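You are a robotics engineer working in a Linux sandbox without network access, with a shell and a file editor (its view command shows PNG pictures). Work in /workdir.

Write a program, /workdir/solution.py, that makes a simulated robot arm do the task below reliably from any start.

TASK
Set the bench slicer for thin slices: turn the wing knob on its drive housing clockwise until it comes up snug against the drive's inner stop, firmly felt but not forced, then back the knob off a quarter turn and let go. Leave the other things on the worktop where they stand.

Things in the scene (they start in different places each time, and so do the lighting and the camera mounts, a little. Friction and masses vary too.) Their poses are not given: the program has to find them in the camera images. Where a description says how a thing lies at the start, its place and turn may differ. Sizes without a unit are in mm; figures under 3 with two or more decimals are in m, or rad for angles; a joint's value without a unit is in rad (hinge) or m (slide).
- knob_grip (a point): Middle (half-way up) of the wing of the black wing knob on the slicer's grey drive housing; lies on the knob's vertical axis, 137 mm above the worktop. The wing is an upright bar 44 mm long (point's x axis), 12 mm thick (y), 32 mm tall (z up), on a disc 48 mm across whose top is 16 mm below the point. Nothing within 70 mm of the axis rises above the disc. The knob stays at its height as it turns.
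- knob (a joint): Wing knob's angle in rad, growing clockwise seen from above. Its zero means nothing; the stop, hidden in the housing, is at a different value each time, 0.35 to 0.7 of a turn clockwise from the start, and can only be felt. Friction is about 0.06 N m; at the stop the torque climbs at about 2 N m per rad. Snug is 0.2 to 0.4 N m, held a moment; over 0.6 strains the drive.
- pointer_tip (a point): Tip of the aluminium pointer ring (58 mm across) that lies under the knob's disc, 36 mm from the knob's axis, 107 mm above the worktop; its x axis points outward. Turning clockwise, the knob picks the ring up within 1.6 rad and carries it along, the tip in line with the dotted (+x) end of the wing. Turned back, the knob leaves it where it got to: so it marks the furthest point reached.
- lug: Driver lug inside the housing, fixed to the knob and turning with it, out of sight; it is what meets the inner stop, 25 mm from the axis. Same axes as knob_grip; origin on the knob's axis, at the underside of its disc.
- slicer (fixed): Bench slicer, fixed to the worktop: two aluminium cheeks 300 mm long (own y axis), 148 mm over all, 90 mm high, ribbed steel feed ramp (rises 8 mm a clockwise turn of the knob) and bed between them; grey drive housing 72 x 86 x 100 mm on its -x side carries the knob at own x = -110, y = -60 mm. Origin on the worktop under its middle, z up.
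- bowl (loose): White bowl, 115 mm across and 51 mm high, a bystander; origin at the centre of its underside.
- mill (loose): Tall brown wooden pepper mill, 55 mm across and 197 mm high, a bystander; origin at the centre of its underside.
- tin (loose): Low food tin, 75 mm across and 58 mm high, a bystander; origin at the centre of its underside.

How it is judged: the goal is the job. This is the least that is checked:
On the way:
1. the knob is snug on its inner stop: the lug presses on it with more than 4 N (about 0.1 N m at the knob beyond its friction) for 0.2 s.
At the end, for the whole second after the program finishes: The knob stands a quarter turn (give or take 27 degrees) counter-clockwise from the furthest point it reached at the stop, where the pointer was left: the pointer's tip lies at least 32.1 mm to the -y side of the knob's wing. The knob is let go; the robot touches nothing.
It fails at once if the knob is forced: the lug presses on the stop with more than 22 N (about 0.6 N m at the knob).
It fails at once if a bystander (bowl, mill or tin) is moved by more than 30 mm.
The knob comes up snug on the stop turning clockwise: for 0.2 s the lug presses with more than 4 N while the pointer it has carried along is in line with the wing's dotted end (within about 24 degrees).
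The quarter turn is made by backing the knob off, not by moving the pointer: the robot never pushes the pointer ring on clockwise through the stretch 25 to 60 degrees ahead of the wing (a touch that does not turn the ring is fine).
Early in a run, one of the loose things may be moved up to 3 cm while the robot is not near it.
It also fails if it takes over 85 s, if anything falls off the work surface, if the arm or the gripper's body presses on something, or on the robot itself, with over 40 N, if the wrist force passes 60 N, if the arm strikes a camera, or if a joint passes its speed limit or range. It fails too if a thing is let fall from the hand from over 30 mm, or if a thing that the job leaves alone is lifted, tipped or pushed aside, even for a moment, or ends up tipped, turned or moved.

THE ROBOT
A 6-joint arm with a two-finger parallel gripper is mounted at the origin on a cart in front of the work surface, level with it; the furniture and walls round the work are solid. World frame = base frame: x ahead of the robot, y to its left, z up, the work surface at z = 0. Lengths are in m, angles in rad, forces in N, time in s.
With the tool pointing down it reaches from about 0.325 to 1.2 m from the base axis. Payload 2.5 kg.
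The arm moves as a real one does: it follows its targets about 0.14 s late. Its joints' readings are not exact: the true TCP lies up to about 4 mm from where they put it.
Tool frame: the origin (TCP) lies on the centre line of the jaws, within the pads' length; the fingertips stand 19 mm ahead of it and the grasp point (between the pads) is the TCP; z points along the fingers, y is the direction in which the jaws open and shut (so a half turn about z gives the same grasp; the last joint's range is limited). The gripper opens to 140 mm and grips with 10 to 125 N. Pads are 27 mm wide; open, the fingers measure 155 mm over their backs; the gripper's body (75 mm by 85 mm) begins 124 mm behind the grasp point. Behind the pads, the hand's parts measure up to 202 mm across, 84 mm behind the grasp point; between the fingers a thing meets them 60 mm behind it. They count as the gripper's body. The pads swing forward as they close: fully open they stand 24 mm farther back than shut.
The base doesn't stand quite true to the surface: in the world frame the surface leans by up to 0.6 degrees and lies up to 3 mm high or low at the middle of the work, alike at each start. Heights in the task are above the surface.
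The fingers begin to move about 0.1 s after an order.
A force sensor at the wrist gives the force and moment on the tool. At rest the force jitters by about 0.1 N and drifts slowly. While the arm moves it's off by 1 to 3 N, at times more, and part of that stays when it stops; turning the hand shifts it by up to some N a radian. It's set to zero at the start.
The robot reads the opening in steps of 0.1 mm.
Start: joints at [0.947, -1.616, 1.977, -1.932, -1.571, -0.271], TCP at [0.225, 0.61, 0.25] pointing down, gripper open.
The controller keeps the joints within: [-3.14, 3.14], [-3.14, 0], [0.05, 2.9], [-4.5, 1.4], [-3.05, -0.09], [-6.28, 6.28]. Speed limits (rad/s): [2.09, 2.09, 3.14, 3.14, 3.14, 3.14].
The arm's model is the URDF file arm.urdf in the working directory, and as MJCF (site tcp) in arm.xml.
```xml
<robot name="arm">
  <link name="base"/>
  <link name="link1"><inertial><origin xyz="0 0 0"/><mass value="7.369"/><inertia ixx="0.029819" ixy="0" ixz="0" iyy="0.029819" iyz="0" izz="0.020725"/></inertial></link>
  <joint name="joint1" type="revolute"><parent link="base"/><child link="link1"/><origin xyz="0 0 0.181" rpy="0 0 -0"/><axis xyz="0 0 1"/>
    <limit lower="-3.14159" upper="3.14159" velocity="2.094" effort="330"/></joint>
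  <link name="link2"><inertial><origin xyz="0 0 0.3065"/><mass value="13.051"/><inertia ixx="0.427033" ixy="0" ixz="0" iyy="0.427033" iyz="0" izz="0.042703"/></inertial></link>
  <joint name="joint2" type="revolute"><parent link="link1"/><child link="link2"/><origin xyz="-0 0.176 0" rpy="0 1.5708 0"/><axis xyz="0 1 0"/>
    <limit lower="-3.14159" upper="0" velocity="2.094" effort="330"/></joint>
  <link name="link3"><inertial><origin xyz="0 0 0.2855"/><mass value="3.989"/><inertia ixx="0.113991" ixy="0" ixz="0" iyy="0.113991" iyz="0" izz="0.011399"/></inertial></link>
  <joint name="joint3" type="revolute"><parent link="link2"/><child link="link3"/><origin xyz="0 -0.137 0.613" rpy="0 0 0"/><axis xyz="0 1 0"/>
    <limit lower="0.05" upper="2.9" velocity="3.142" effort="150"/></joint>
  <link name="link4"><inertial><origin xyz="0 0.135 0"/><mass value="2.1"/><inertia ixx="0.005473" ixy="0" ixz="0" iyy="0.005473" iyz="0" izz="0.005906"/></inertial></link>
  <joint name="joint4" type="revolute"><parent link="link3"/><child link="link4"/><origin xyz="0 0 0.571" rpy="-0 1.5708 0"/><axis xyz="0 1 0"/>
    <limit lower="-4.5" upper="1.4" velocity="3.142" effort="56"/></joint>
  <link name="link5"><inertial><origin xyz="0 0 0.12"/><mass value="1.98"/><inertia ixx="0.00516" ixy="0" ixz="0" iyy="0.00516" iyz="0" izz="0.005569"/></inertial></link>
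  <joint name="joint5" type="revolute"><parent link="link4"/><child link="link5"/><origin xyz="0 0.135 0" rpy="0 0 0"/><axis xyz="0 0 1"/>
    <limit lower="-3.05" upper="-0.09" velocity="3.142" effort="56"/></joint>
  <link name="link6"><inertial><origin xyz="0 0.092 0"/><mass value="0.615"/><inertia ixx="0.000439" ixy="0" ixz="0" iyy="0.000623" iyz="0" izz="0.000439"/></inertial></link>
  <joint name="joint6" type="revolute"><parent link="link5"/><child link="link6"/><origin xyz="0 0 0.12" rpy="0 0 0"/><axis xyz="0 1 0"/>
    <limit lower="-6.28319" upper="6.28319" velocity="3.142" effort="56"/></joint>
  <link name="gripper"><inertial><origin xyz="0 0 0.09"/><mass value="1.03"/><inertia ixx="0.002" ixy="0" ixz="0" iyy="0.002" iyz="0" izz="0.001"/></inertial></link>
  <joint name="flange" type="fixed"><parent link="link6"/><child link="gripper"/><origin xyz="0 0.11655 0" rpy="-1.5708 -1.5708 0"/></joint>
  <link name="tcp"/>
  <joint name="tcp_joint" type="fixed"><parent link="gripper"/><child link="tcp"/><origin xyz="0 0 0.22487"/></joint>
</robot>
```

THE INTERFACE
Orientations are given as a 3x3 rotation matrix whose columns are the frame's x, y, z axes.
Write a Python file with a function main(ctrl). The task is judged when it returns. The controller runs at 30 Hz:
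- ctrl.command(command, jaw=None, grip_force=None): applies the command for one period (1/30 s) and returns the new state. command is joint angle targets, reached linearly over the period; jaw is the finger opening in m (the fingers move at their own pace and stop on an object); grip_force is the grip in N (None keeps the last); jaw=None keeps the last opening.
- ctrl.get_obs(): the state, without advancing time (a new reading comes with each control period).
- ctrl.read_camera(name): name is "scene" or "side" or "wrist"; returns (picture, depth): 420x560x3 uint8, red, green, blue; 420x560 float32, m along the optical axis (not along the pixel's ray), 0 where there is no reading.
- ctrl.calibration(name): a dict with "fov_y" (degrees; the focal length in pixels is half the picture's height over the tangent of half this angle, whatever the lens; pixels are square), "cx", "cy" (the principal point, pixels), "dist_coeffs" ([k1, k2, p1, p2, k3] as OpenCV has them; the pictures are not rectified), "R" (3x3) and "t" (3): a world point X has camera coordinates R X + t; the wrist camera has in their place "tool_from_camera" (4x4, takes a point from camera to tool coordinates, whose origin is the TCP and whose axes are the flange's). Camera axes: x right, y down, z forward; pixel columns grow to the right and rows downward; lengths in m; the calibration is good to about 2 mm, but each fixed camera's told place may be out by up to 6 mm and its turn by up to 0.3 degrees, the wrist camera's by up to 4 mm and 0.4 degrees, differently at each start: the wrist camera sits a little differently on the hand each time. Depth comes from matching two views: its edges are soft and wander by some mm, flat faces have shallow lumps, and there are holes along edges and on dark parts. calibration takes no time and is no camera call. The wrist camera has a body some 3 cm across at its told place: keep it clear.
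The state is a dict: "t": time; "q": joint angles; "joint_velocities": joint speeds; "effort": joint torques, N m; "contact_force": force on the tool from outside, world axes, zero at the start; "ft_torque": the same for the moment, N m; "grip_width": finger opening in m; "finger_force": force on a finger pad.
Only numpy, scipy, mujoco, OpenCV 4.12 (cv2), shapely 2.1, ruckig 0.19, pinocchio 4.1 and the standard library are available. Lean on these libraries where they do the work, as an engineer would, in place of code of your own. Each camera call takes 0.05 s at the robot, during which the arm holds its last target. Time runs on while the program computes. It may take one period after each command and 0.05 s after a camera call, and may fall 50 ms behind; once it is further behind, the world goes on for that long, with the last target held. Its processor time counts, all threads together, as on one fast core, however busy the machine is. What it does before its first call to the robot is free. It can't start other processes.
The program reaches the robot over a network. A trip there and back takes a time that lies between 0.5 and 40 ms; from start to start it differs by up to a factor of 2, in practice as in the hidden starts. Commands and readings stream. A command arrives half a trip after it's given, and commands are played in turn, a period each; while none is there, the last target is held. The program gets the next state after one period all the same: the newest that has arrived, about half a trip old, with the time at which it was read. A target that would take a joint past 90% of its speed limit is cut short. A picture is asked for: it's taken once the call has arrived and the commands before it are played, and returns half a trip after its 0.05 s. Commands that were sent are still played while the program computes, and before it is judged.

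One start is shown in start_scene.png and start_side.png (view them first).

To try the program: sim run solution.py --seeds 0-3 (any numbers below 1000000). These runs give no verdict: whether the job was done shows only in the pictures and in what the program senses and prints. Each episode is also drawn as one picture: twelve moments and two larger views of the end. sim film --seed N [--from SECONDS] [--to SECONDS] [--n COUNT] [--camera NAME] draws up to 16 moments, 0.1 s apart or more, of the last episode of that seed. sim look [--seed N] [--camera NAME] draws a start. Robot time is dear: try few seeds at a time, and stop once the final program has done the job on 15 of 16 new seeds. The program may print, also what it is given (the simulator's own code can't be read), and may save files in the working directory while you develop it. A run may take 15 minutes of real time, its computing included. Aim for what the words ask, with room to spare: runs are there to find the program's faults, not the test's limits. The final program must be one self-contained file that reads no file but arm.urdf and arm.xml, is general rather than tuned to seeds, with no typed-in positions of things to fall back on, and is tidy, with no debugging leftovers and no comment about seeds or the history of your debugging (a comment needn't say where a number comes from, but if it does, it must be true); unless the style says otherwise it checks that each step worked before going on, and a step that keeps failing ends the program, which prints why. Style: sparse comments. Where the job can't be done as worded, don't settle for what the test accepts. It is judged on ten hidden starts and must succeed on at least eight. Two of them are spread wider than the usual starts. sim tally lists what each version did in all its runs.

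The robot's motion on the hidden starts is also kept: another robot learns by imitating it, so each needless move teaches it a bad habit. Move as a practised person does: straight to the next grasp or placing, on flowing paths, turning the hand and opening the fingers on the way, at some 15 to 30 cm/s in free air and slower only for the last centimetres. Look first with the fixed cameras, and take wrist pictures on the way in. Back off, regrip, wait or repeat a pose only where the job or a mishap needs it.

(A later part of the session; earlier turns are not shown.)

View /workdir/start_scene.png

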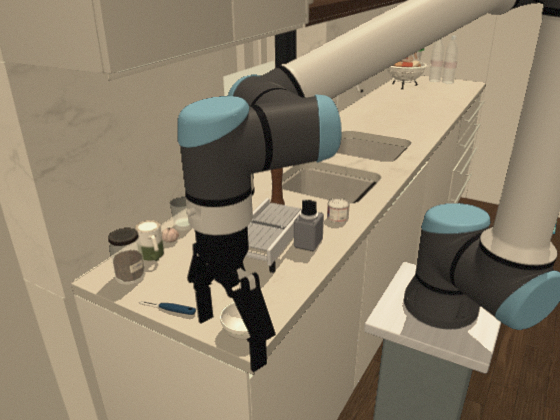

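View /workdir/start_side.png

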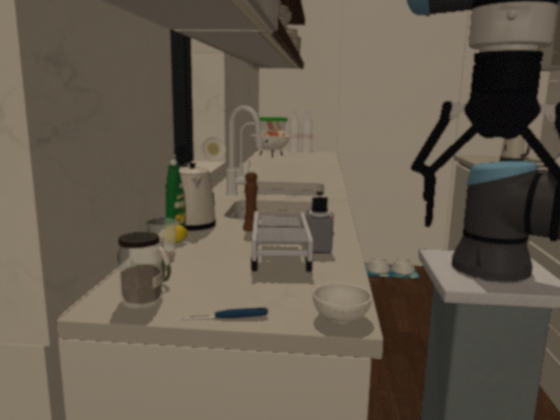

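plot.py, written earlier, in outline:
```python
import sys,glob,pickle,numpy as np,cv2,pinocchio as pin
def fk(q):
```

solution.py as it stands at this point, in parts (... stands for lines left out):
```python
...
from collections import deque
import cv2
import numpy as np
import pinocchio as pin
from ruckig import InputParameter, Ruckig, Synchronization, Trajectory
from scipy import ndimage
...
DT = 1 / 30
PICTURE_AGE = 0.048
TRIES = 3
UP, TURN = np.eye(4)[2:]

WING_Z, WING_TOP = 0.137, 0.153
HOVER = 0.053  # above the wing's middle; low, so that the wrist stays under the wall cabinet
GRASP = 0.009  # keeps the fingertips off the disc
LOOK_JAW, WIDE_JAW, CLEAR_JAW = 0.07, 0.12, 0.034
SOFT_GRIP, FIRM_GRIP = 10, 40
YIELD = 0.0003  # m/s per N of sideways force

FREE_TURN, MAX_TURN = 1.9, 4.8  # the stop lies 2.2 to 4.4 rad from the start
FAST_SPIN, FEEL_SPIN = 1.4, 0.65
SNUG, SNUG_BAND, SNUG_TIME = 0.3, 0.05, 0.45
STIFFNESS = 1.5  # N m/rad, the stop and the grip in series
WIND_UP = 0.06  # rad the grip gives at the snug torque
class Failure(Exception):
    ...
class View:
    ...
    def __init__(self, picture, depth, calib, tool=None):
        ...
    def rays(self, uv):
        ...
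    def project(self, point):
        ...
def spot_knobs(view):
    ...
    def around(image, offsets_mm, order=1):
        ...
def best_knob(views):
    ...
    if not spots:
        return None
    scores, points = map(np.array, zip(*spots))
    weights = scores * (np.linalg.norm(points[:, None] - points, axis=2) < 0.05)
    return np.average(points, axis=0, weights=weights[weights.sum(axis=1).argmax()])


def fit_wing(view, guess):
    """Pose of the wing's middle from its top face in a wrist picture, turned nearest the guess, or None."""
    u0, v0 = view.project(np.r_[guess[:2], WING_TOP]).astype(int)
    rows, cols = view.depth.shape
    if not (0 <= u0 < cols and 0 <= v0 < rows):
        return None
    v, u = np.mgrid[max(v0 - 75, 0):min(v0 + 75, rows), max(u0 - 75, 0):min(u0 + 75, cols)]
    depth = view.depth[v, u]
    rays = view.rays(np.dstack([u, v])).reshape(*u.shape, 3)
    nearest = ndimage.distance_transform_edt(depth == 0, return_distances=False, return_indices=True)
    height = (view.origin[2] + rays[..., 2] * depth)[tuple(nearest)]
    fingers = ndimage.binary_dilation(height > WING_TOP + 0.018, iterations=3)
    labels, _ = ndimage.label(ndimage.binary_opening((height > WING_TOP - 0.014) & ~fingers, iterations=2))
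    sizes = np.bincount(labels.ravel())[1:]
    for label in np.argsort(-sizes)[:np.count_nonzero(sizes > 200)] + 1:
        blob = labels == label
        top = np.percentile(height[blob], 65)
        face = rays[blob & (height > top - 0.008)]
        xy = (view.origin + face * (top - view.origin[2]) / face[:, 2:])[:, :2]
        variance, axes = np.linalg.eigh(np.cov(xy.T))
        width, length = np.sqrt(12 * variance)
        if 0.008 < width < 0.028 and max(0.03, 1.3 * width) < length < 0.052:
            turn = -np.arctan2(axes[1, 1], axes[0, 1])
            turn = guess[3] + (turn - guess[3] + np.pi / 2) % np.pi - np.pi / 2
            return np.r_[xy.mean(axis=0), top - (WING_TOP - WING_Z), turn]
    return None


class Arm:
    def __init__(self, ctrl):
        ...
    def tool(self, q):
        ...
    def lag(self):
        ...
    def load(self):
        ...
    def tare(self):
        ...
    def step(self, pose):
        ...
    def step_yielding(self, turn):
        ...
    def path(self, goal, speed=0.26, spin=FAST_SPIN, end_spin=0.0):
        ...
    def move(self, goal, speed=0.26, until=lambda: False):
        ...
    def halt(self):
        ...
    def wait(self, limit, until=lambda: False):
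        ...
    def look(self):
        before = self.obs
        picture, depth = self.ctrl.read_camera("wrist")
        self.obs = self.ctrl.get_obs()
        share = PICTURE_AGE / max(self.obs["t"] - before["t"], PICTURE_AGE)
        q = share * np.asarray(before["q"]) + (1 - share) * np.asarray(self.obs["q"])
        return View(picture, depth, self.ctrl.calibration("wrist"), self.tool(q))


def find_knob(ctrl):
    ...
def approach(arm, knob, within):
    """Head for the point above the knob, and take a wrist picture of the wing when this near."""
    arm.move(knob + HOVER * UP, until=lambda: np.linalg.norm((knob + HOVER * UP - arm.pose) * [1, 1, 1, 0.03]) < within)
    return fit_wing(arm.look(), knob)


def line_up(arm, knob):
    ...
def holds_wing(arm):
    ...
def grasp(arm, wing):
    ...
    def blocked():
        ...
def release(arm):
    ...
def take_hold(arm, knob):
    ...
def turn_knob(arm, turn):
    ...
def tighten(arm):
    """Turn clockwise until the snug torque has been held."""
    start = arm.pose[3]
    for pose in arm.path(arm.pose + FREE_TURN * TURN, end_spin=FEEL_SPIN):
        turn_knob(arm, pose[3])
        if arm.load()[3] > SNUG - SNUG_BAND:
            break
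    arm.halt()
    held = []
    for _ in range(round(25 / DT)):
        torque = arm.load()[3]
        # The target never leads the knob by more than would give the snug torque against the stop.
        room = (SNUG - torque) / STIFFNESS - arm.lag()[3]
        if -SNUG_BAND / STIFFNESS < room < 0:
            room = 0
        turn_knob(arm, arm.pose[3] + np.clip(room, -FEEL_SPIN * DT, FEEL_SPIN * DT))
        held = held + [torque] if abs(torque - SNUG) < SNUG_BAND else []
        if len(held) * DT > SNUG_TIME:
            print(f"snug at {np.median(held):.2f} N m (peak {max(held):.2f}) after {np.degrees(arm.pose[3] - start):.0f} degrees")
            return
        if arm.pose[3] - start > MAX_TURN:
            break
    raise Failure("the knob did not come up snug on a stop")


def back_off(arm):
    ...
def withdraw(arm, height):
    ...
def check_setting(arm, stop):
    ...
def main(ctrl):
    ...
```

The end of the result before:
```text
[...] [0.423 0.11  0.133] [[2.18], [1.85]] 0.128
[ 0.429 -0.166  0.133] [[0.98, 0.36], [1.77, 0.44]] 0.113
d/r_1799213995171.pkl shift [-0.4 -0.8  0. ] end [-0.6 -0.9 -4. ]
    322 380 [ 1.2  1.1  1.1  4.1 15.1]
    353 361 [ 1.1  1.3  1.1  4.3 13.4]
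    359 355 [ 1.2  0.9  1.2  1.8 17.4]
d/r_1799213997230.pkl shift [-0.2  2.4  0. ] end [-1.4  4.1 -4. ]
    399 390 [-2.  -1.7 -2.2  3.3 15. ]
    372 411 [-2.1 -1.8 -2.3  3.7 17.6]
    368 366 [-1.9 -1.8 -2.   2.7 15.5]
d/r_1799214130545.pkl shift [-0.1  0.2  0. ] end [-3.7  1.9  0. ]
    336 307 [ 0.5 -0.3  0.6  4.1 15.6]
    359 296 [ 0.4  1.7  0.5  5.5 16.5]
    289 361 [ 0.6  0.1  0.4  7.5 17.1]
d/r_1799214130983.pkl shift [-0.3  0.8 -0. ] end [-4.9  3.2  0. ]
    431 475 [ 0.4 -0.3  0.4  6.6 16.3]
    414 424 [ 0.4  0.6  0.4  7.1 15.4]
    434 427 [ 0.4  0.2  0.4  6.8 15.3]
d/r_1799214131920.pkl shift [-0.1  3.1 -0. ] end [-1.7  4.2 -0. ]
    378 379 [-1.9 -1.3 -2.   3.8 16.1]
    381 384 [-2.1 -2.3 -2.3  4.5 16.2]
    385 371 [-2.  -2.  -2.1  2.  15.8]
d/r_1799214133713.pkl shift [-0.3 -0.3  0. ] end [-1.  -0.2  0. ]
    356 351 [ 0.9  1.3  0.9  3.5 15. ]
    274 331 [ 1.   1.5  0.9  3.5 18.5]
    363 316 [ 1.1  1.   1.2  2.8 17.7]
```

```bash
cd /workdir; cat > t7.py <<'E'
from solution import *
from plot import fk
import glob,pickle,time
np.set_printoptions(precision=1,suppress=True,linewidth=200)
for fn in sorted(glob.glob('d/r_*')):
    L,S=pickle.load(open(fn,'rb'))
    i0=next(i for i,l in enumerate(L) if l[2]['finger_force']>1)-3
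    I=[i for i,l in enumerate(L) if l[2]['finger_force']>30]
    T0=fk(L[i0][0]);A=[];B=[]
    for i in I[10:]:
        T=fk(L[i][2]['q']);A.append(np.c_[np.eye(2),-T[:2,:2]]);B.append(T[:2,3])
    x=np.linalg.lstsq(np.vstack(A),np.hstack(B),rcond=None)[0]
    print(fn,'knob in first tool frame',T0[:2,:2].T@(x[:2]-T0[:2,3])*1e3,'in hand',x[2:]*1e3)
    for n,(im,dep),a,b,c in S[2:]:
        V=View(im,dep,c,np.eye(4));uv=np.argwhere((dep>0)&(dep<.25))[:,::-1];P=V.origin+V.rays(uv)*dep[uv[:,1],uv[:,0],None]
        k=(P[:,2]>-.03)&(P[:,2]<.025)&(abs(P[:,0])<.03);p=P[k]*1e3;l,r=p[p[:,1]<0],p[p[:,1]>0]
        print('   ',len(l),len(r),np.array([(np.percentile(l[:,1],90)+np.percentile(r[:,1],10))/2,*np.percentile(p[:,0],[50,75,90]),np.percentile(p[:,2],95)]))
E
python3 t7.py; sed -i 's/sorted(glob.glob(.d\/r_\*.))\[-int(sys.argv\[1\]):\]/sys.argv[1:]/' plot.py; python3 plot.py d/r_1799214130545.pkl d/r_1799214130983.pkl
```

View /workdir/a.png

```text
d/r_1799213995171.pkl knob in first tool frame [-0.2 -1.1] in hand [-0.  -0.2]
    480 564 [ 1.1  3.7 10.  11.6 11.8]
    520 539 [ 1.2  3.7 10.2 11.5 12.1]
    563 522 [ 1.2  2.2  9.8 11.7 15.2]
d/r_1799213997230.pkl knob in first tool frame [-0.9  3.1] in hand [-1.1  0.3]
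    597 550 [-2.2  3.1 10.3 12.4 12.3]
    527 587 [-2.3  3.3 10.2 12.2 15.2]
    553 521 [-2.1  3.  10.3 12.2 14.3]
d/r_1799214130545.pkl knob in first tool frame [-2.3 -0.2] in hand [-2.4  0.1]
    512 476 [ 0.5  4.4 11.5 13.9 12.7]
    533 472 [ 0.5  5.3 12.3 14.1 13.7]
    445 504 [ 0.4  7.9 13.1 14.2 14.6]
d/r_1799214130983.pkl knob in first tool frame [-3.2  0.3] in hand [-3.3  0.1]
    644 648 [ 0.4  6.4 12.9 14.7 14.6]
    617 598 [ 0.4  6.7 13.6 14.9 13.7]
    641 598 [ 0.3  6.  12.9 14.6 13.7]
d/r_1799214131920.pkl knob in first tool frame [-1.   3.2] in hand [-1.2  0.1]
    570 539 [-2.2  3.7 10.6 12.3 13. ]
    548 551 [-2.4  4.  10.5 12.2 14.3]
    582 525 [-2.2  2.2 10.1 12.5 12.5]
d/r_1799214133713.pkl knob in first tool frame [-0.4 -0.4] in hand [-0.4 -0.1]
    531 536 [ 0.8  3.   9.5 11.  13.8]
    422 461 [ 0.9  2.5  9.6 10.9 16.7]
    536 487 [ 1.2  2.   9.5 10.7 14.8]
```

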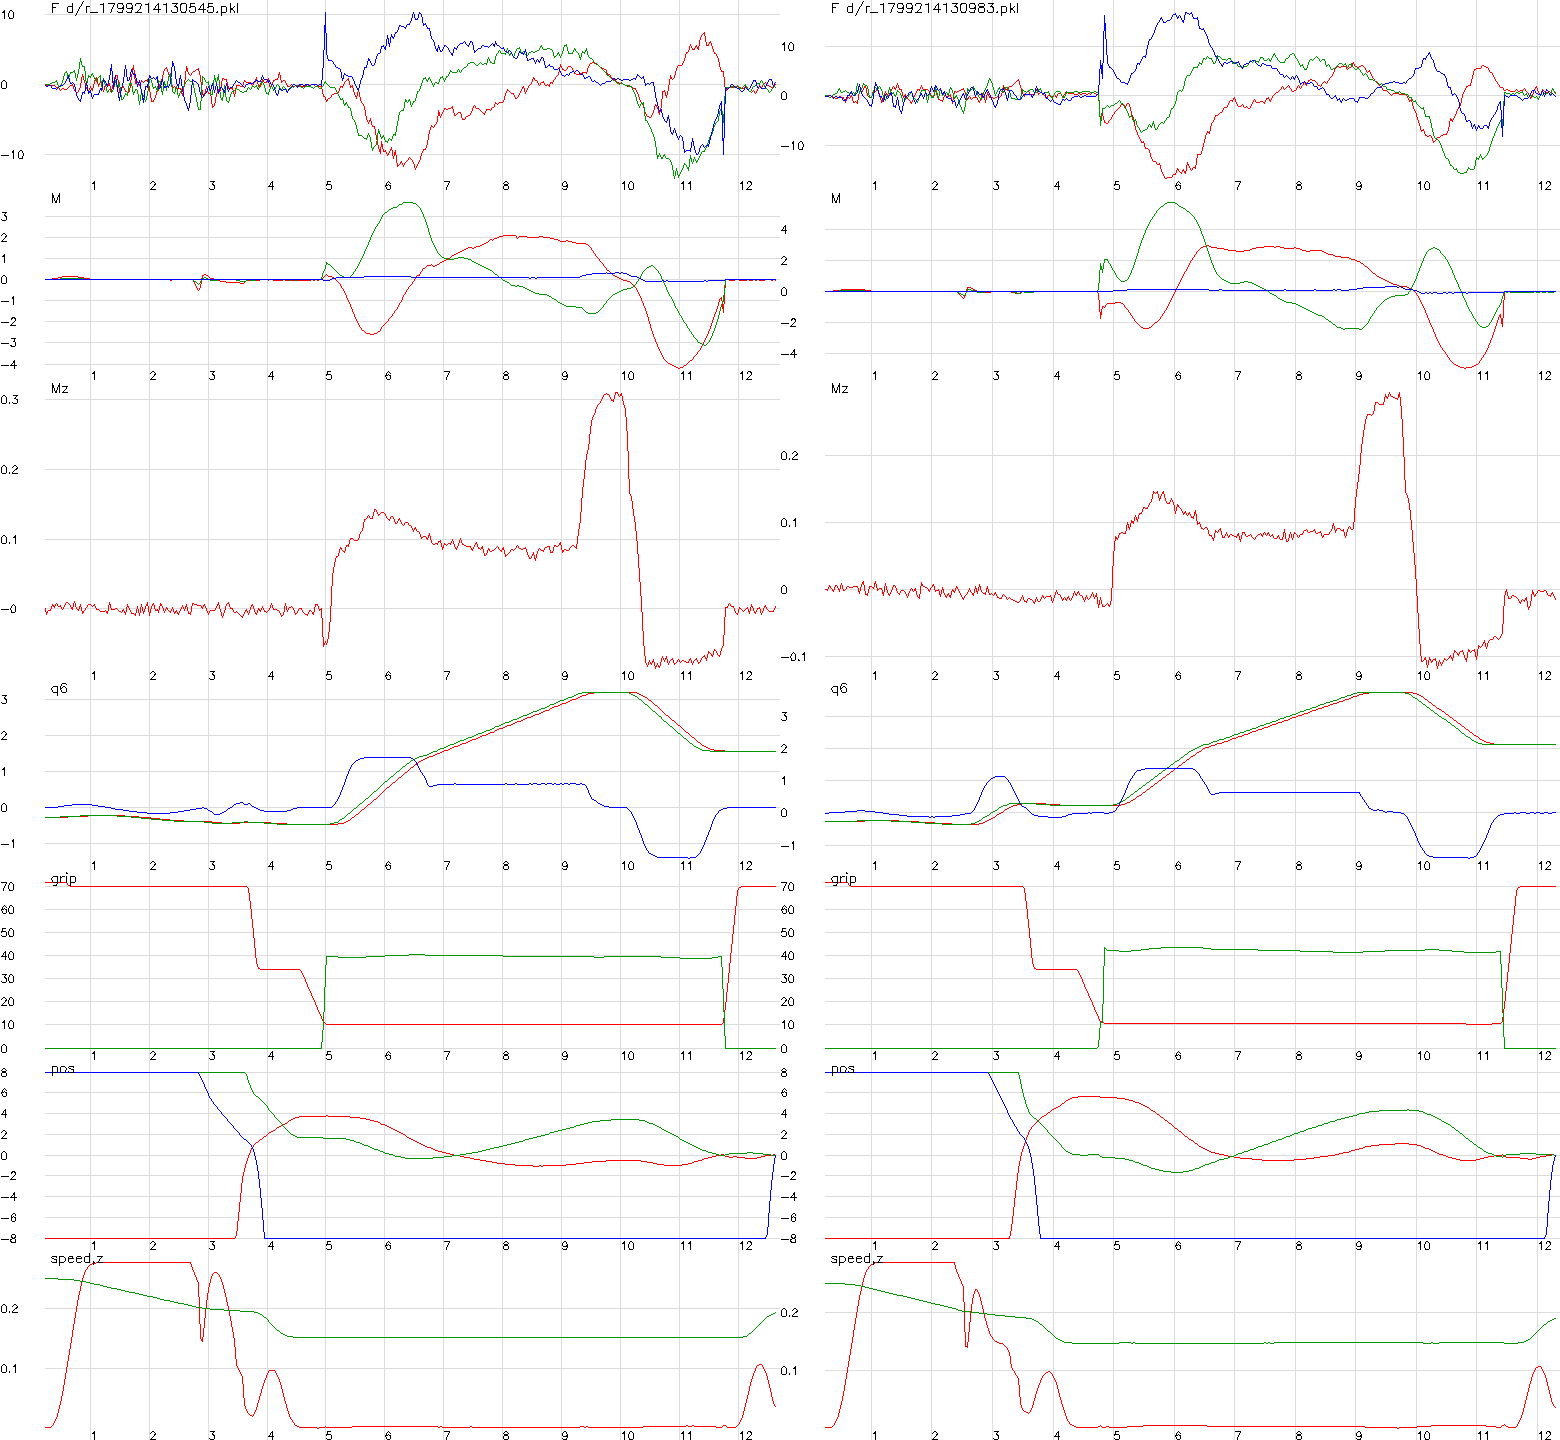

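```bash
cd /workdir; python3 - <<'E'
s=open('solution.py').read()
s=s.replace('''def fit_wing(''','''def mount_error(view):
    """How far off the fingertips appear in a wrist picture given in tool coordinates."""
    v, u = np.nonzero((view.depth > 0.15) & (view.depth < 0.26))
    if len(v) < 200:
        return np.zeros(3)
    points = view.origin + view.rays(np.c_[u, v]) * view.depth[v, u, None]
    x, y, _ = points[(abs(points[:, 0]) < 0.03) & (points[:, 2] > -0.03) & (points[:, 2] < 0.025)].T
    if min(np.count_nonzero(y < 0), np.count_nonzero(y > 0)) < 100:
        return np.zeros(3)
    middle = (np.percentile(y[y < 0], 90) + np.percentile(y[y > 0], 10)) / 2
    return np.clip([np.percentile(x, 90) - FINGER_EDGE, middle, 0], -0.005, 0.005)


def fit_wing(''')
s=s.replace('''        return View(picture, depth, self.ctrl.calibration("wrist"), self.tool(q))
''','''        calib, tool = self.ctrl.calibration("wrist"), self.tool(q)
        view = View(picture, depth, calib, tool)
        view.origin = view.origin - tool[:3, :3] @ mount_error(View(picture, depth, calib, np.eye(4)))
        return view
''')
s=s.replace('''SOFT_GRIP, FIRM''','''FINGER_EDGE = 0.0113  # tool x at which the depth picture shows the fingertips' near side
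SOFT_GRIP, FIRM''',1)
s=s.replace("if arm.load()[3] > SNUG - SNUG_BAND:","if arm.load()[3] > 0.6 * SNUG:")
s=s.replace('''    arm.move(knob + HOVER * UP, until=lambda: np.linalg.norm((knob + HOVER * UP - arm.pose) * [1, 1, 1, 0.03]) < within)
''','''    goal = knob + HOVER * UP
    arm.move(goal, until=lambda: np.linalg.norm((goal - arm.pose) * [1, 1, 1, 0.03]) < within)
''')
s=s.replace('''            print(f"snug at {np.median(held):.2f} N m (peak {max(held):.2f}) after {np.degrees(arm.pose[3] - start):.0f} degrees")''','''            print(f"snug at {np.median(held):.2f} N m after {np.degrees(arm.pose[3] - start):.0f} degrees")''')
open('solution.py','w').write(s)
E
cat solution.py wrap.py > dev.py; rm d/r_*; sim run dev.py --seeds 1,4,6,15 || sim run dev.py --seeds 4-7; python3 t7.py | grep knob;  python3 plot.py $(ls d/r_* | head -2)
```

View /workdir/a.png

```text
seed 1: ran (13.67 s, 0.07 s of it while the program computed)
  peaks (forces smoothed over 0.04 s; joint_speed as a share of its limit): {'wrist_N': 9.98, 'joint_speed': 0.44}
  printed:
    snug at 0.29 N m after 200 degrees
    done: the wing is seen 89 degrees back from the stop
    /workdir/d/r_1799214214750.pkl
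seed 4: ran (13.7 s, 0.07 s of it while the program computed)
  peaks (forces smoothed over 0.04 s; joint_speed as a share of its limit): {'wrist_N': 8.07, 'joint_speed': 0.44}
  printed:
    snug at 0.30 N m after 204 degrees
    done: the wing is seen 89 degrees back from the stop
    /workdir/d/r_1799214214608.pkl
seed 6: ran (14.02 s, 0.07 s of it while the program computed)
  peaks (forces smoothed over 0.04 s; joint_speed as a share of its limit): {'wrist_N': 6.77, 'joint_speed': 0.44}
  printed:
    snug at 0.30 N m after 201 degrees
    done: the wing is seen 90 degrees back from the stop
    /workdir/d/r_1799214215607.pkl
seed 15: ran (13.42 s, 0.07 s of it while the program computed)
  peaks (forces smoothed over 0.04 s; joint_speed as a share of its limit): {'wrist_N': 8.55, 'joint_speed': 0.44}
  printed:
    snug at 0.30 N m after 208 degrees
    done: the wing is seen 90 degrees back from the stop
    /workdir/d/r_1799214217207.pkl
seed 1 drawn, picture: /workdir/pics/film_29_1.png
seed 4 drawn, picture: /workdir/pics/film_29_4.png
seed 6 drawn, picture: /workdir/pics/film_29_6.png
seed 15 drawn, picture: /workdir/pics/film_29_15.png
4 run
d/r_1799214214608.pkl knob in first tool frame [0.6 0.3] in hand [ 0.5 -0.1]
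d/r_1799214214750.pkl knob in first tool frame [-0.2  1.1] in hand [-0.3  0.1]
d/r_1799214215607.pkl knob in first tool frame [0.1 0.5] in hand [ 0.1 -0. ]
d/r_1799214217207.pkl knob in first tool frame [0.6 0.2] in hand [ 0.7 -0.2]
```

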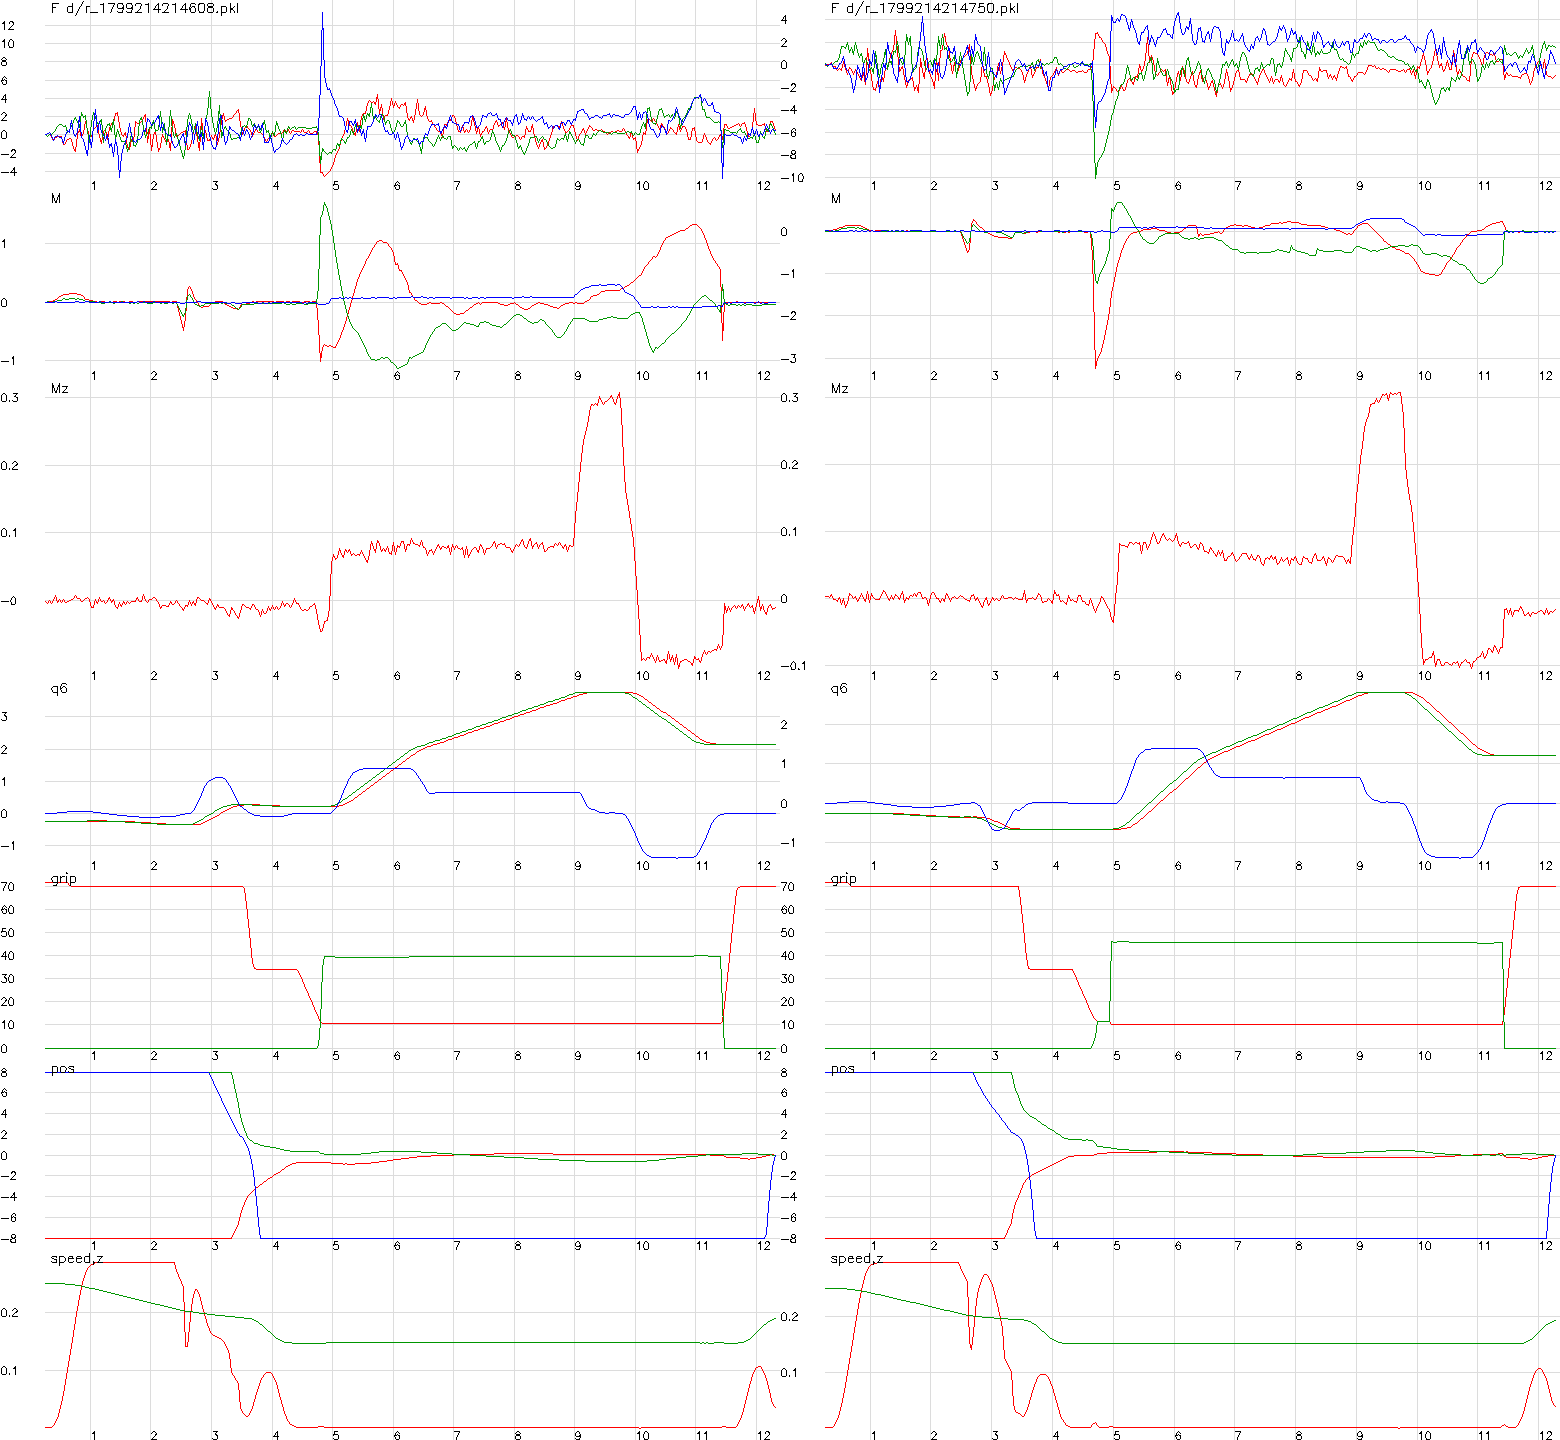

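```bash
cd /workdir; cat > inj.py <<'E'

_fk,_fw,_g=find_knob,fit_wing,grasp
N=[0,0]
def find_knob(c): return _fk(c)+[0.02,0.025,0,-1.0]
def fit_wing(v,g):
    N[0]+=1;r=None if N[0]==1 else _fw(v,g);print('fit',r);return r
def grasp(arm,w):
    N[1]+=1
    if N[1]==1:w=w+0.019*np.array([np.sin(w[3]),np.cos(w[3]),0,0])
    r=_g(arm,w);print('grasp',r,arm.obs['t']);return r
E
cat solution.py inj.py wrap.py > dev.py; rm d/r_*; sim run dev.py --seeds 8-9; python3 plot.py d/r_*
```

View /workdir/a.png

```text
seed 8: ran (16.76 s, 0.08 s of it while the program computed)
  peaks (forces smoothed over 0.04 s; joint_speed as a share of its limit): {'wrist_N': 30.67, 'joint_speed': 0.44}
  printed:
    fit None
    fit [ 0.52432012 -0.02511813  0.14270057 -0.56559838]
    fit [ 0.52217702 -0.02762848  0.14319384 -0.49493049]
    grasp False 4.625
    fit [ 0.52494024 -0.03115334  0.14377791 -0.51111655]
    grasp True 7.475
    snug at 0.29 N m after 220 degrees
    fit [ 0.5222815  -0.02699123  0.14283611  1.70867276]
    done: the wing is seen 89 degrees back from the stop
    /workdir/d/r_1799214261494.pkl
seed 9: ran (16.6 s, 0.06 s of it while the program computed)
  peaks (forces smoothed over 0.04 s; joint_speed as a share of its limit): {'wrist_N': 33.43, 'joint_speed': 0.44}
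  printed:
    fit None
    fit [ 0.56289699 -0.10322205  0.14203204 -0.59409001]
    fit [ 0.56342852 -0.10364895  0.14241538 -0.53111515]
    grasp False 4.95
    fit [ 0.56685901 -0.11013902  0.14239063 -0.56711737]
    grasp True 8.1667
    snug at 0.30 N m after 187 degrees
    fit [ 0.56267437 -0.10465584  0.14231428  1.06226695]
    done: the wing is seen 90 degrees back from the stop
    /workdir/d/r_1799214261310.pkl
seed 8 drawn, picture: /workdir/pics/film_31_8.png
seed 9 drawn, picture: /workdir/pics/film_31_9.png
2 run
```

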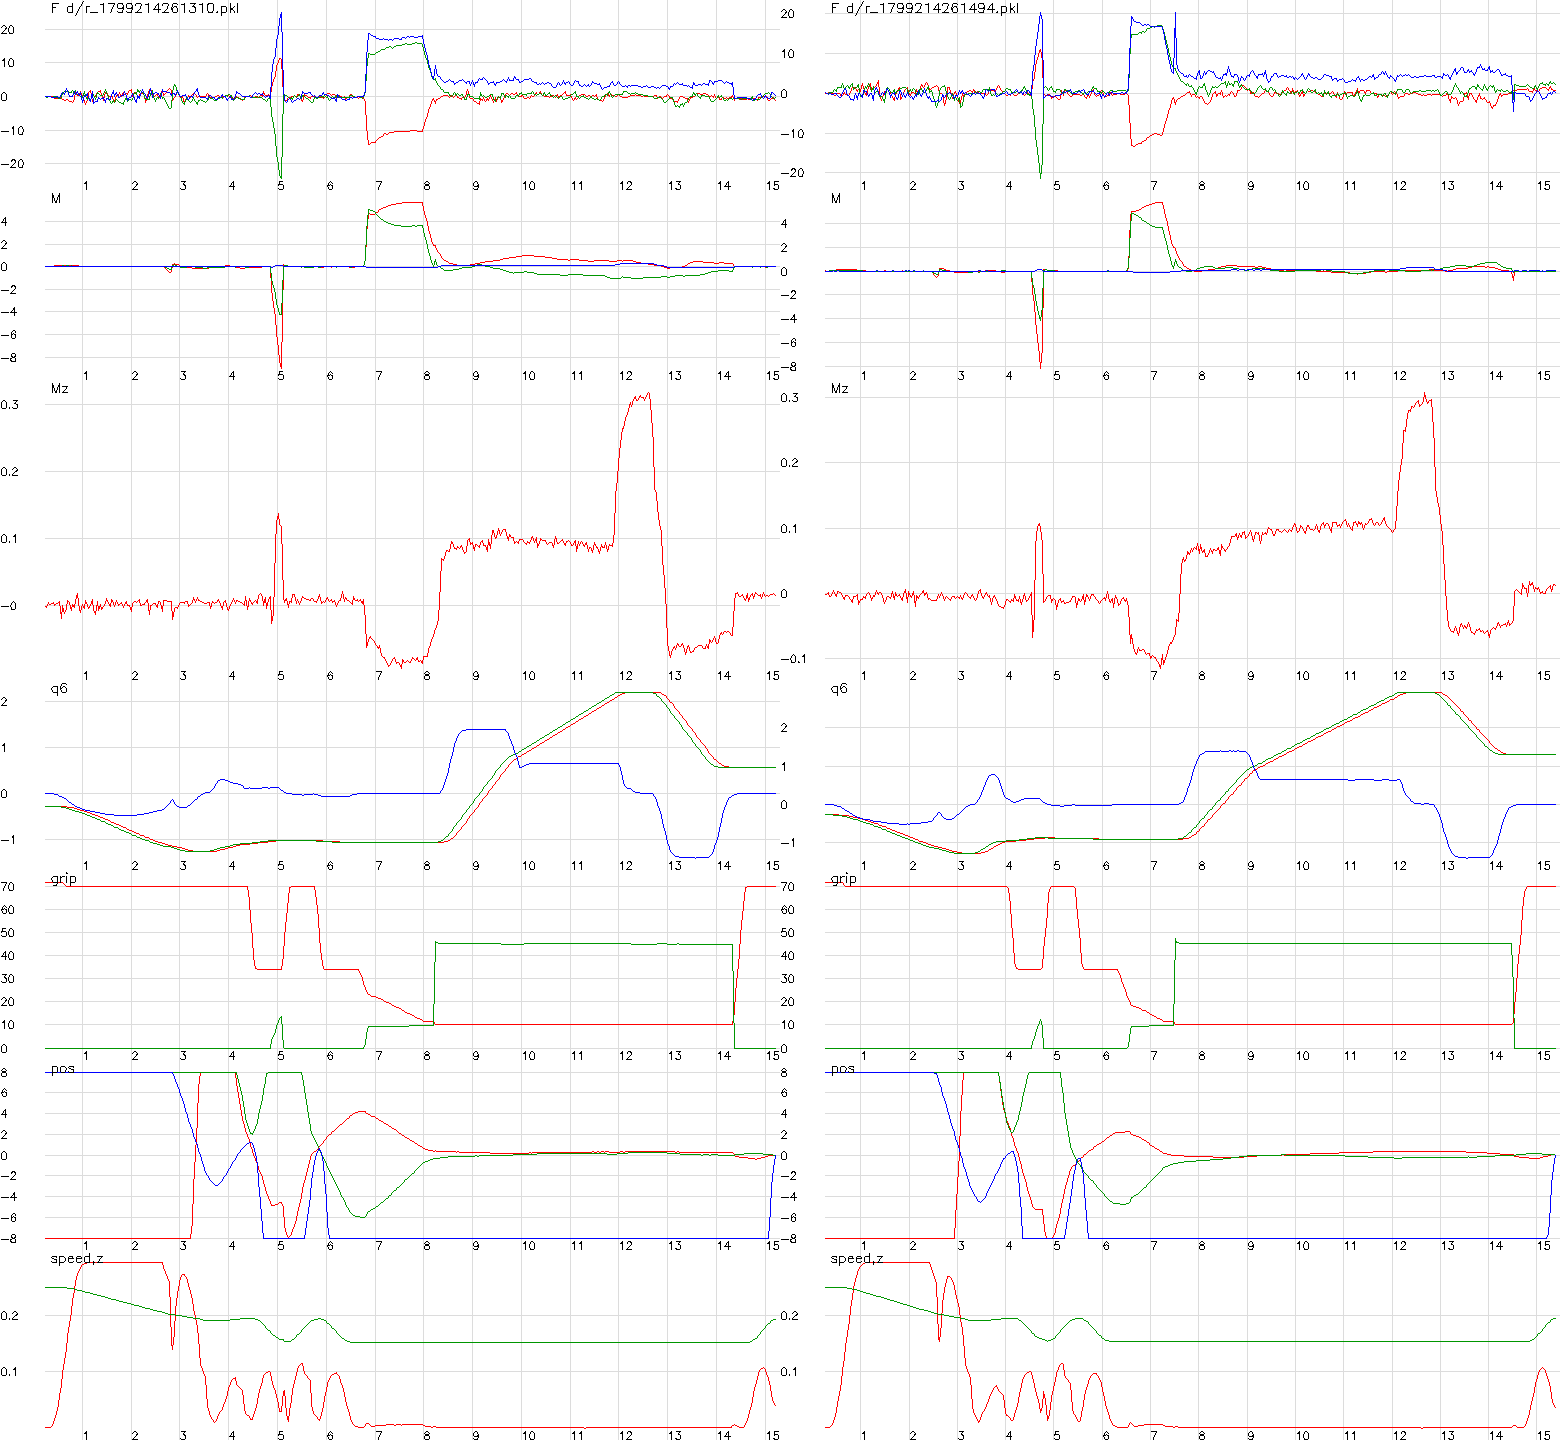

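```bash
cd /workdir; python3 - <<'E'
s=open('solution.py').read()
old=s[s.index("    points = view.origin + view.rays(np.c_[u, v])"):s.index("    if min(np.count_nonzero(y < 0)")]
s=s.replace(old,'''    x, y, z = (view.origin + view.rays(np.c_[u, v]) * view.depth[v, u, None]).T
    tips = (abs(x) < 0.03) & (abs(y) > LOOK_JAW / 2 - 0.01) & (z > -0.03) & (z < 0.025)
    x, y = x[tips], y[tips]
''')
open('solution.py','w').write(s)
E
python3 - <<'E'
from solution import *
import glob,pickle
for fn in sorted(glob.glob('d/r_*')):
    L,S=pickle.load(open(fn,'rb'))
    print([(mount_error(View(*r,c,np.eye(4)))[:2]*1e3).round(1).tolist() for n,r,a,b,c in S[2:]])
E
sim run solution.py --seeds 1000-1007
```

```text
[[2.4, 1.9], [2.8, 2.0], [2.9, 2.1], [2.4, 2.2], [2.8, 1.9]]
[[1.2, -1.0], [1.8, -0.9], [1.8, -1.0], [1.4, -0.7], [1.7, -0.9]]
seed 1000: ran (12.87 s, 0.07 s of it while the program computed)
  peaks (forces smoothed over 0.04 s; joint_speed as a share of its limit): {'wrist_N': 9.22, 'joint_speed': 0.44}
  printed:
    snug at 0.30 N m after 174 degrees
    done: the wing is seen 90 degrees back from the stop
seed 1001: ran (15.47 s, 0.11 s of it while the program computed)
  peaks (forces smoothed over 0.04 s; joint_speed as a share of its limit): {'wrist_N': 4.41, 'joint_speed': 0.48}
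  printed:
    snug at 0.30 N m after 237 degrees
    done: the wing is seen 90 degrees back from the stop
seed 1002: ran (14.33 s, 0.05 s of it while the program computed)
  peaks (forces smoothed over 0.04 s; joint_speed as a share of its limit): {'wrist_N': 10.4, 'joint_speed': 0.44}
  printed:
    snug at 0.30 N m after 209 degrees
    done: the wing is seen 91 degrees back from the stop
seed 1003: ran (12.9 s, 0.07 s of it while the program computed)
  peaks (forces smoothed over 0.04 s; joint_speed as a share of its limit): {'wrist_N': 4.99, 'joint_speed': 0.44}
  printed:
    snug at 0.30 N m after 170 degrees
    done: the wing is seen 90 degrees back from the stop
seed 1004: ran (13.52 s, 0.06 s of it while the program computed)
  peaks (forces smoothed over 0.04 s; joint_speed as a share of its limit): {'wrist_N': 10.57, 'joint_speed': 0.44}
  printed:
    snug at 0.30 N m after 200 degrees
    done: the wing is seen 91 degrees back from the stop
seed 1005: ran (13.0 s, 0.05 s of it while the program computed)
  peaks (forces smoothed over 0.04 s; joint_speed as a share of its limit): {'wrist_N': 7.38, 'joint_speed': 0.44}
  printed:
    snug at 0.30 N m after 189 degrees
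    done: the wing is seen 89 degrees back from the stop
seed 1006: ran (13.92 s, 0.07 s of it while the program computed)
  peaks (forces smoothed over 0.04 s; joint_speed as a share of its limit): {'wrist_N': 10.9, 'joint_speed': 0.44}
  printed:
    snug at 0.30 N m after 199 degrees
    done: the wing is seen 89 degrees back from the stop
seed 1007: ran (14.47 s, 0.07 s of it while the program computed)
  peaks (forces smoothed over 0.04 s; joint_speed as a share of its limit): {'wrist_N': 12.04, 'joint_speed': 0.44}
  printed:
    snug at 0.29 N m after 222 degrees
    done: the wing is seen 89 degrees back from the stop
seed 1000 drawn, picture: /workdir/pics/film_39_1000.png
seed 1001 drawn, picture: /workdir/pics/film_39_1001.png
seed 1002 drawn, picture: /workdir/pics/film_39_1002.png
seed 1003 drawn, picture: /workdir/pics/film_39_1003.png
seed 1004 drawn, picture: /workdir/pics/film_39_1004.png
seed 1005 drawn, picture: /workdir/pics/film_39_1005.png
seed 1006 drawn, picture: /workdir/pics/film_39_1006.png
seed 1007 drawn, picture: /workdir/pics/film_39_1007.png
8 run
```

```bash
cd /workdir; sim run solution.py --seeds 1008-1015 | grep -v drawn; python3 - <<'E'
import cv2,glob,numpy as np
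c=[];s=[]
for n in range(1000,1016):
    im=cv2.imread(glob.glob(f'pics/film_*_{n}.png')[0])
    x=cv2.resize(im[840:980,230:370],(300,300),interpolation=cv2.INTER_CUBIC);x=(255*(x/255)**.7).astype('u1');cv2.putText(x,str(n),(5,20),0,.6,(0,0,255),2);c.append(x)
    s.append(np.hstack([cv2.resize(im[y+60:y+200,x0+70:x0+230],(200,175)) for y,x0 in((0,0),(450,900))]))
cv2.imwrite('a.png',np.vstack([np.hstack(c[i:i+4]) for i in range(0,16,4)]))
cv2.imwrite('b.png',np.vstack([np.hstack(s[i:i+4]) for i in range(0,16,4)]))
E
sim tally solution.py
```

View /workdir/a.png

View /workdir/b.png

```text
seed 1008: ran (15.14 s, 0.07 s of it while the program computed)
  peaks (forces smoothed over 0.04 s; joint_speed as a share of its limit): {'wrist_N': 3.94, 'joint_speed': 0.49}
  printed:
    snug at 0.30 N m after 236 degrees
    done: the wing is seen 92 degrees back from the stop
seed 1009: ran (14.47 s, 0.08 s of it while the program computed)
  peaks (forces smoothed over 0.04 s; joint_speed as a share of its limit): {'wrist_N': 9.32, 'joint_speed': 0.44}
  printed:
    snug at 0.29 N m after 216 degrees
    done: the wing is seen 93 degrees back from the stop
seed 1010: ran (14.65 s, 0.06 s of it while the program computed)
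  peaks (forces smoothed over 0.04 s; joint_speed as a share of its limit): {'wrist_N': 17.93, 'joint_speed': 0.47}
  printed:
    snug at 0.30 N m after 208 degrees
    done: the wing is seen 89 degrees back from the stop
seed 1011: ran (12.48 s, 0.1 s of it while the program computed)
  peaks (forces smoothed over 0.04 s; joint_speed as a share of its limit): {'wrist_N': 6.0, 'joint_speed': 0.44}
  printed:
    snug at 0.30 N m after 145 degrees
    done: the wing is seen 89 degrees back from the stop
seed 1012: ran (13.75 s, 0.07 s of it while the program computed)
  peaks (forces smoothed over 0.04 s; joint_speed as a share of its limit): {'wrist_N': 6.6, 'joint_speed': 0.44}
  printed:
    snug at 0.30 N m after 201 degrees
    done: the wing is seen 91 degrees back from the stop
seed 1013: ran (13.14 s, 0.07 s of it while the program computed)
  peaks (forces smoothed over 0.04 s; joint_speed as a share of its limit): {'wrist_N': 5.67, 'joint_speed': 0.44}
  printed:
    snug at 0.30 N m after 180 degrees
    done: the wing is seen 90 degrees back from the stop
seed 1014: ran (13.97 s, 0.06 s of it while the program computed)
  peaks (forces smoothed over 0.04 s; joint_speed as a share of its limit): {'wrist_N': 11.26, 'joint_speed': 0.44}
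  printed:
    snug at 0.30 N m after 180 degrees
    done: the wing is seen 92 degrees back from the stop
seed 1015: ran (13.35 s, 0.1 s of it while the program computed)
  peaks (forces smoothed over 0.04 s; joint_speed as a share of its limit): {'wrist_N': 5.21, 'joint_speed': 0.44}
  printed:
    snug at 0.29 N m after 188 degrees
    done: the wing is seen 89 degrees back from the stop
8 run
version 1, cap.py: 6 runs, on seeds 0-5; peak wrist force 0 N, highest fall 0 mm, largest shift of a thing to be left alone 0 mm
version 2, cap.py: 10 runs, on seeds 6-15; peak wrist force 0 N, highest fall 0 mm, largest shift of a thing to be left alone 0 mm
version 3, dev.py: 3 runs, on seeds 0-2; peak wrist force 3 N, highest fall 0 mm, largest shift of a thing to be left alone 0 mm
version 4, dev.py: 2 runs, on seeds 0-1; peak wrist force 26 N, highest fall 0 mm, largest shift of a thing to be left alone 0 mm
version 5, dev.py: 4 runs, on seeds 1-4; peak wrist force 24 N, highest fall 0 mm, largest shift of a thing to be left alone 0 mm
version 6, dev.py: 4 runs, on seeds 1,4,6,15; peak wrist force 10 N, highest fall 0 mm, largest shift of a thing to be left alone 0 mm
version 7, dev.py: 2 runs, on seeds 8-9; peak wrist force 33 N, highest fall 0 mm, largest shift of a thing to be left alone 0 mm
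version 8, solution.py as it stands: 16 runs, on seeds 1000-1015; peak wrist force 18 N, highest fall 0 mm, largest shift of a thing to be left alone 0 mm
```

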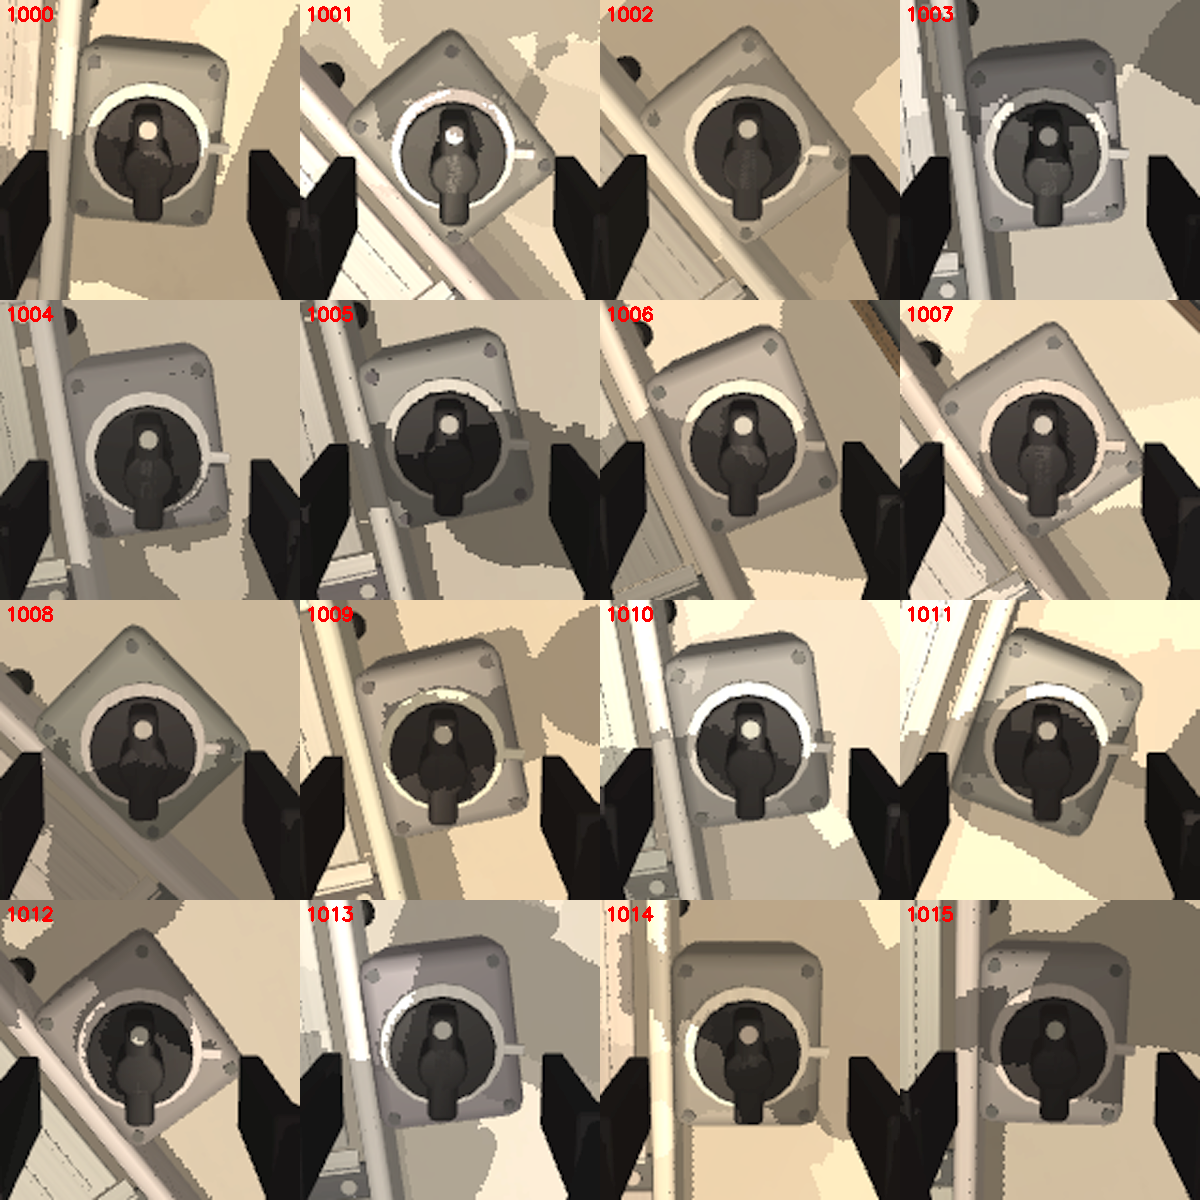

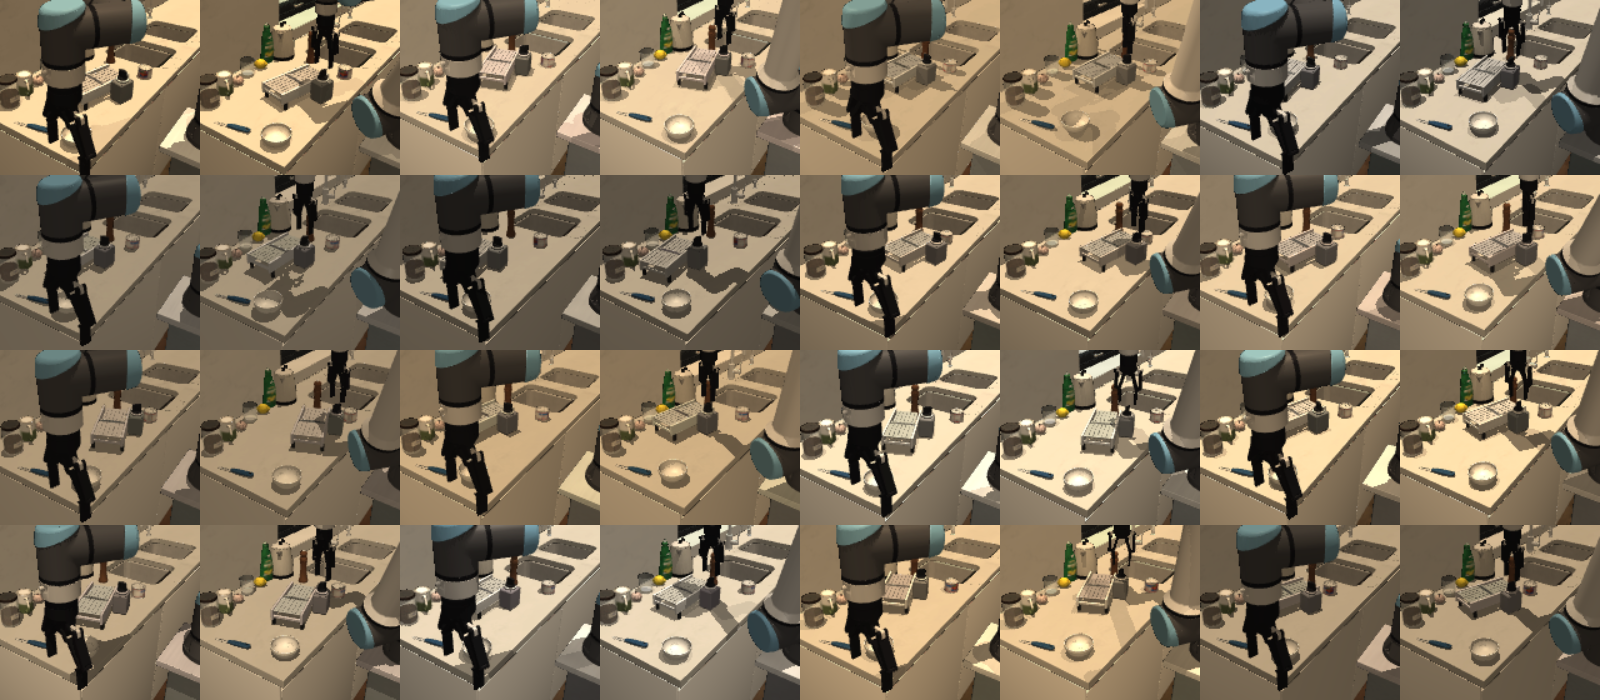

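```bash
cd /workdir; rm -rf d __pycache__ a.png a2.png b.png w.png t[1-7].py cap.py viz.py base.py arm_part.py fit_part.py lib.py exp.py wrap.py inj.py plot.py dev.py; ls; grep -n '#' solution.py; sim tally solution.py | tail -1
```

```text
arm.urdf
arm.xml
pics
solution.py
start_scene.png
start_side.png
21:HOVER = 0.053  # above the wing's middle; low, so that the wrist stays under the wall cabinet
22:GRASP = 0.009  # keeps the fingertips off the disc
24:FINGER_EDGE = 0.0113  # tool x at which the depth picture shows the fingertips' near side
26:YIELD = 0.0003  # m/s per N of sideways force
28:FREE_TURN, MAX_TURN = 1.9, 4.8  # the stop lies 2.2 to 4.4 rad from the start
31:STIFFNESS = 1.5  # N m/rad, the stop and the grip in series
32:WIND_UP = 0.06  # rad the grip gives at the snug torque
342:        # The target never leads the knob by more than would give the snug torque against the stop.
version 8, solution.py as it stands: 16 runs, on seeds 1000-1015; peak wrist force 18 N, highest fall 0 mm, largest shift of a thing to be left alone 0 mm
```

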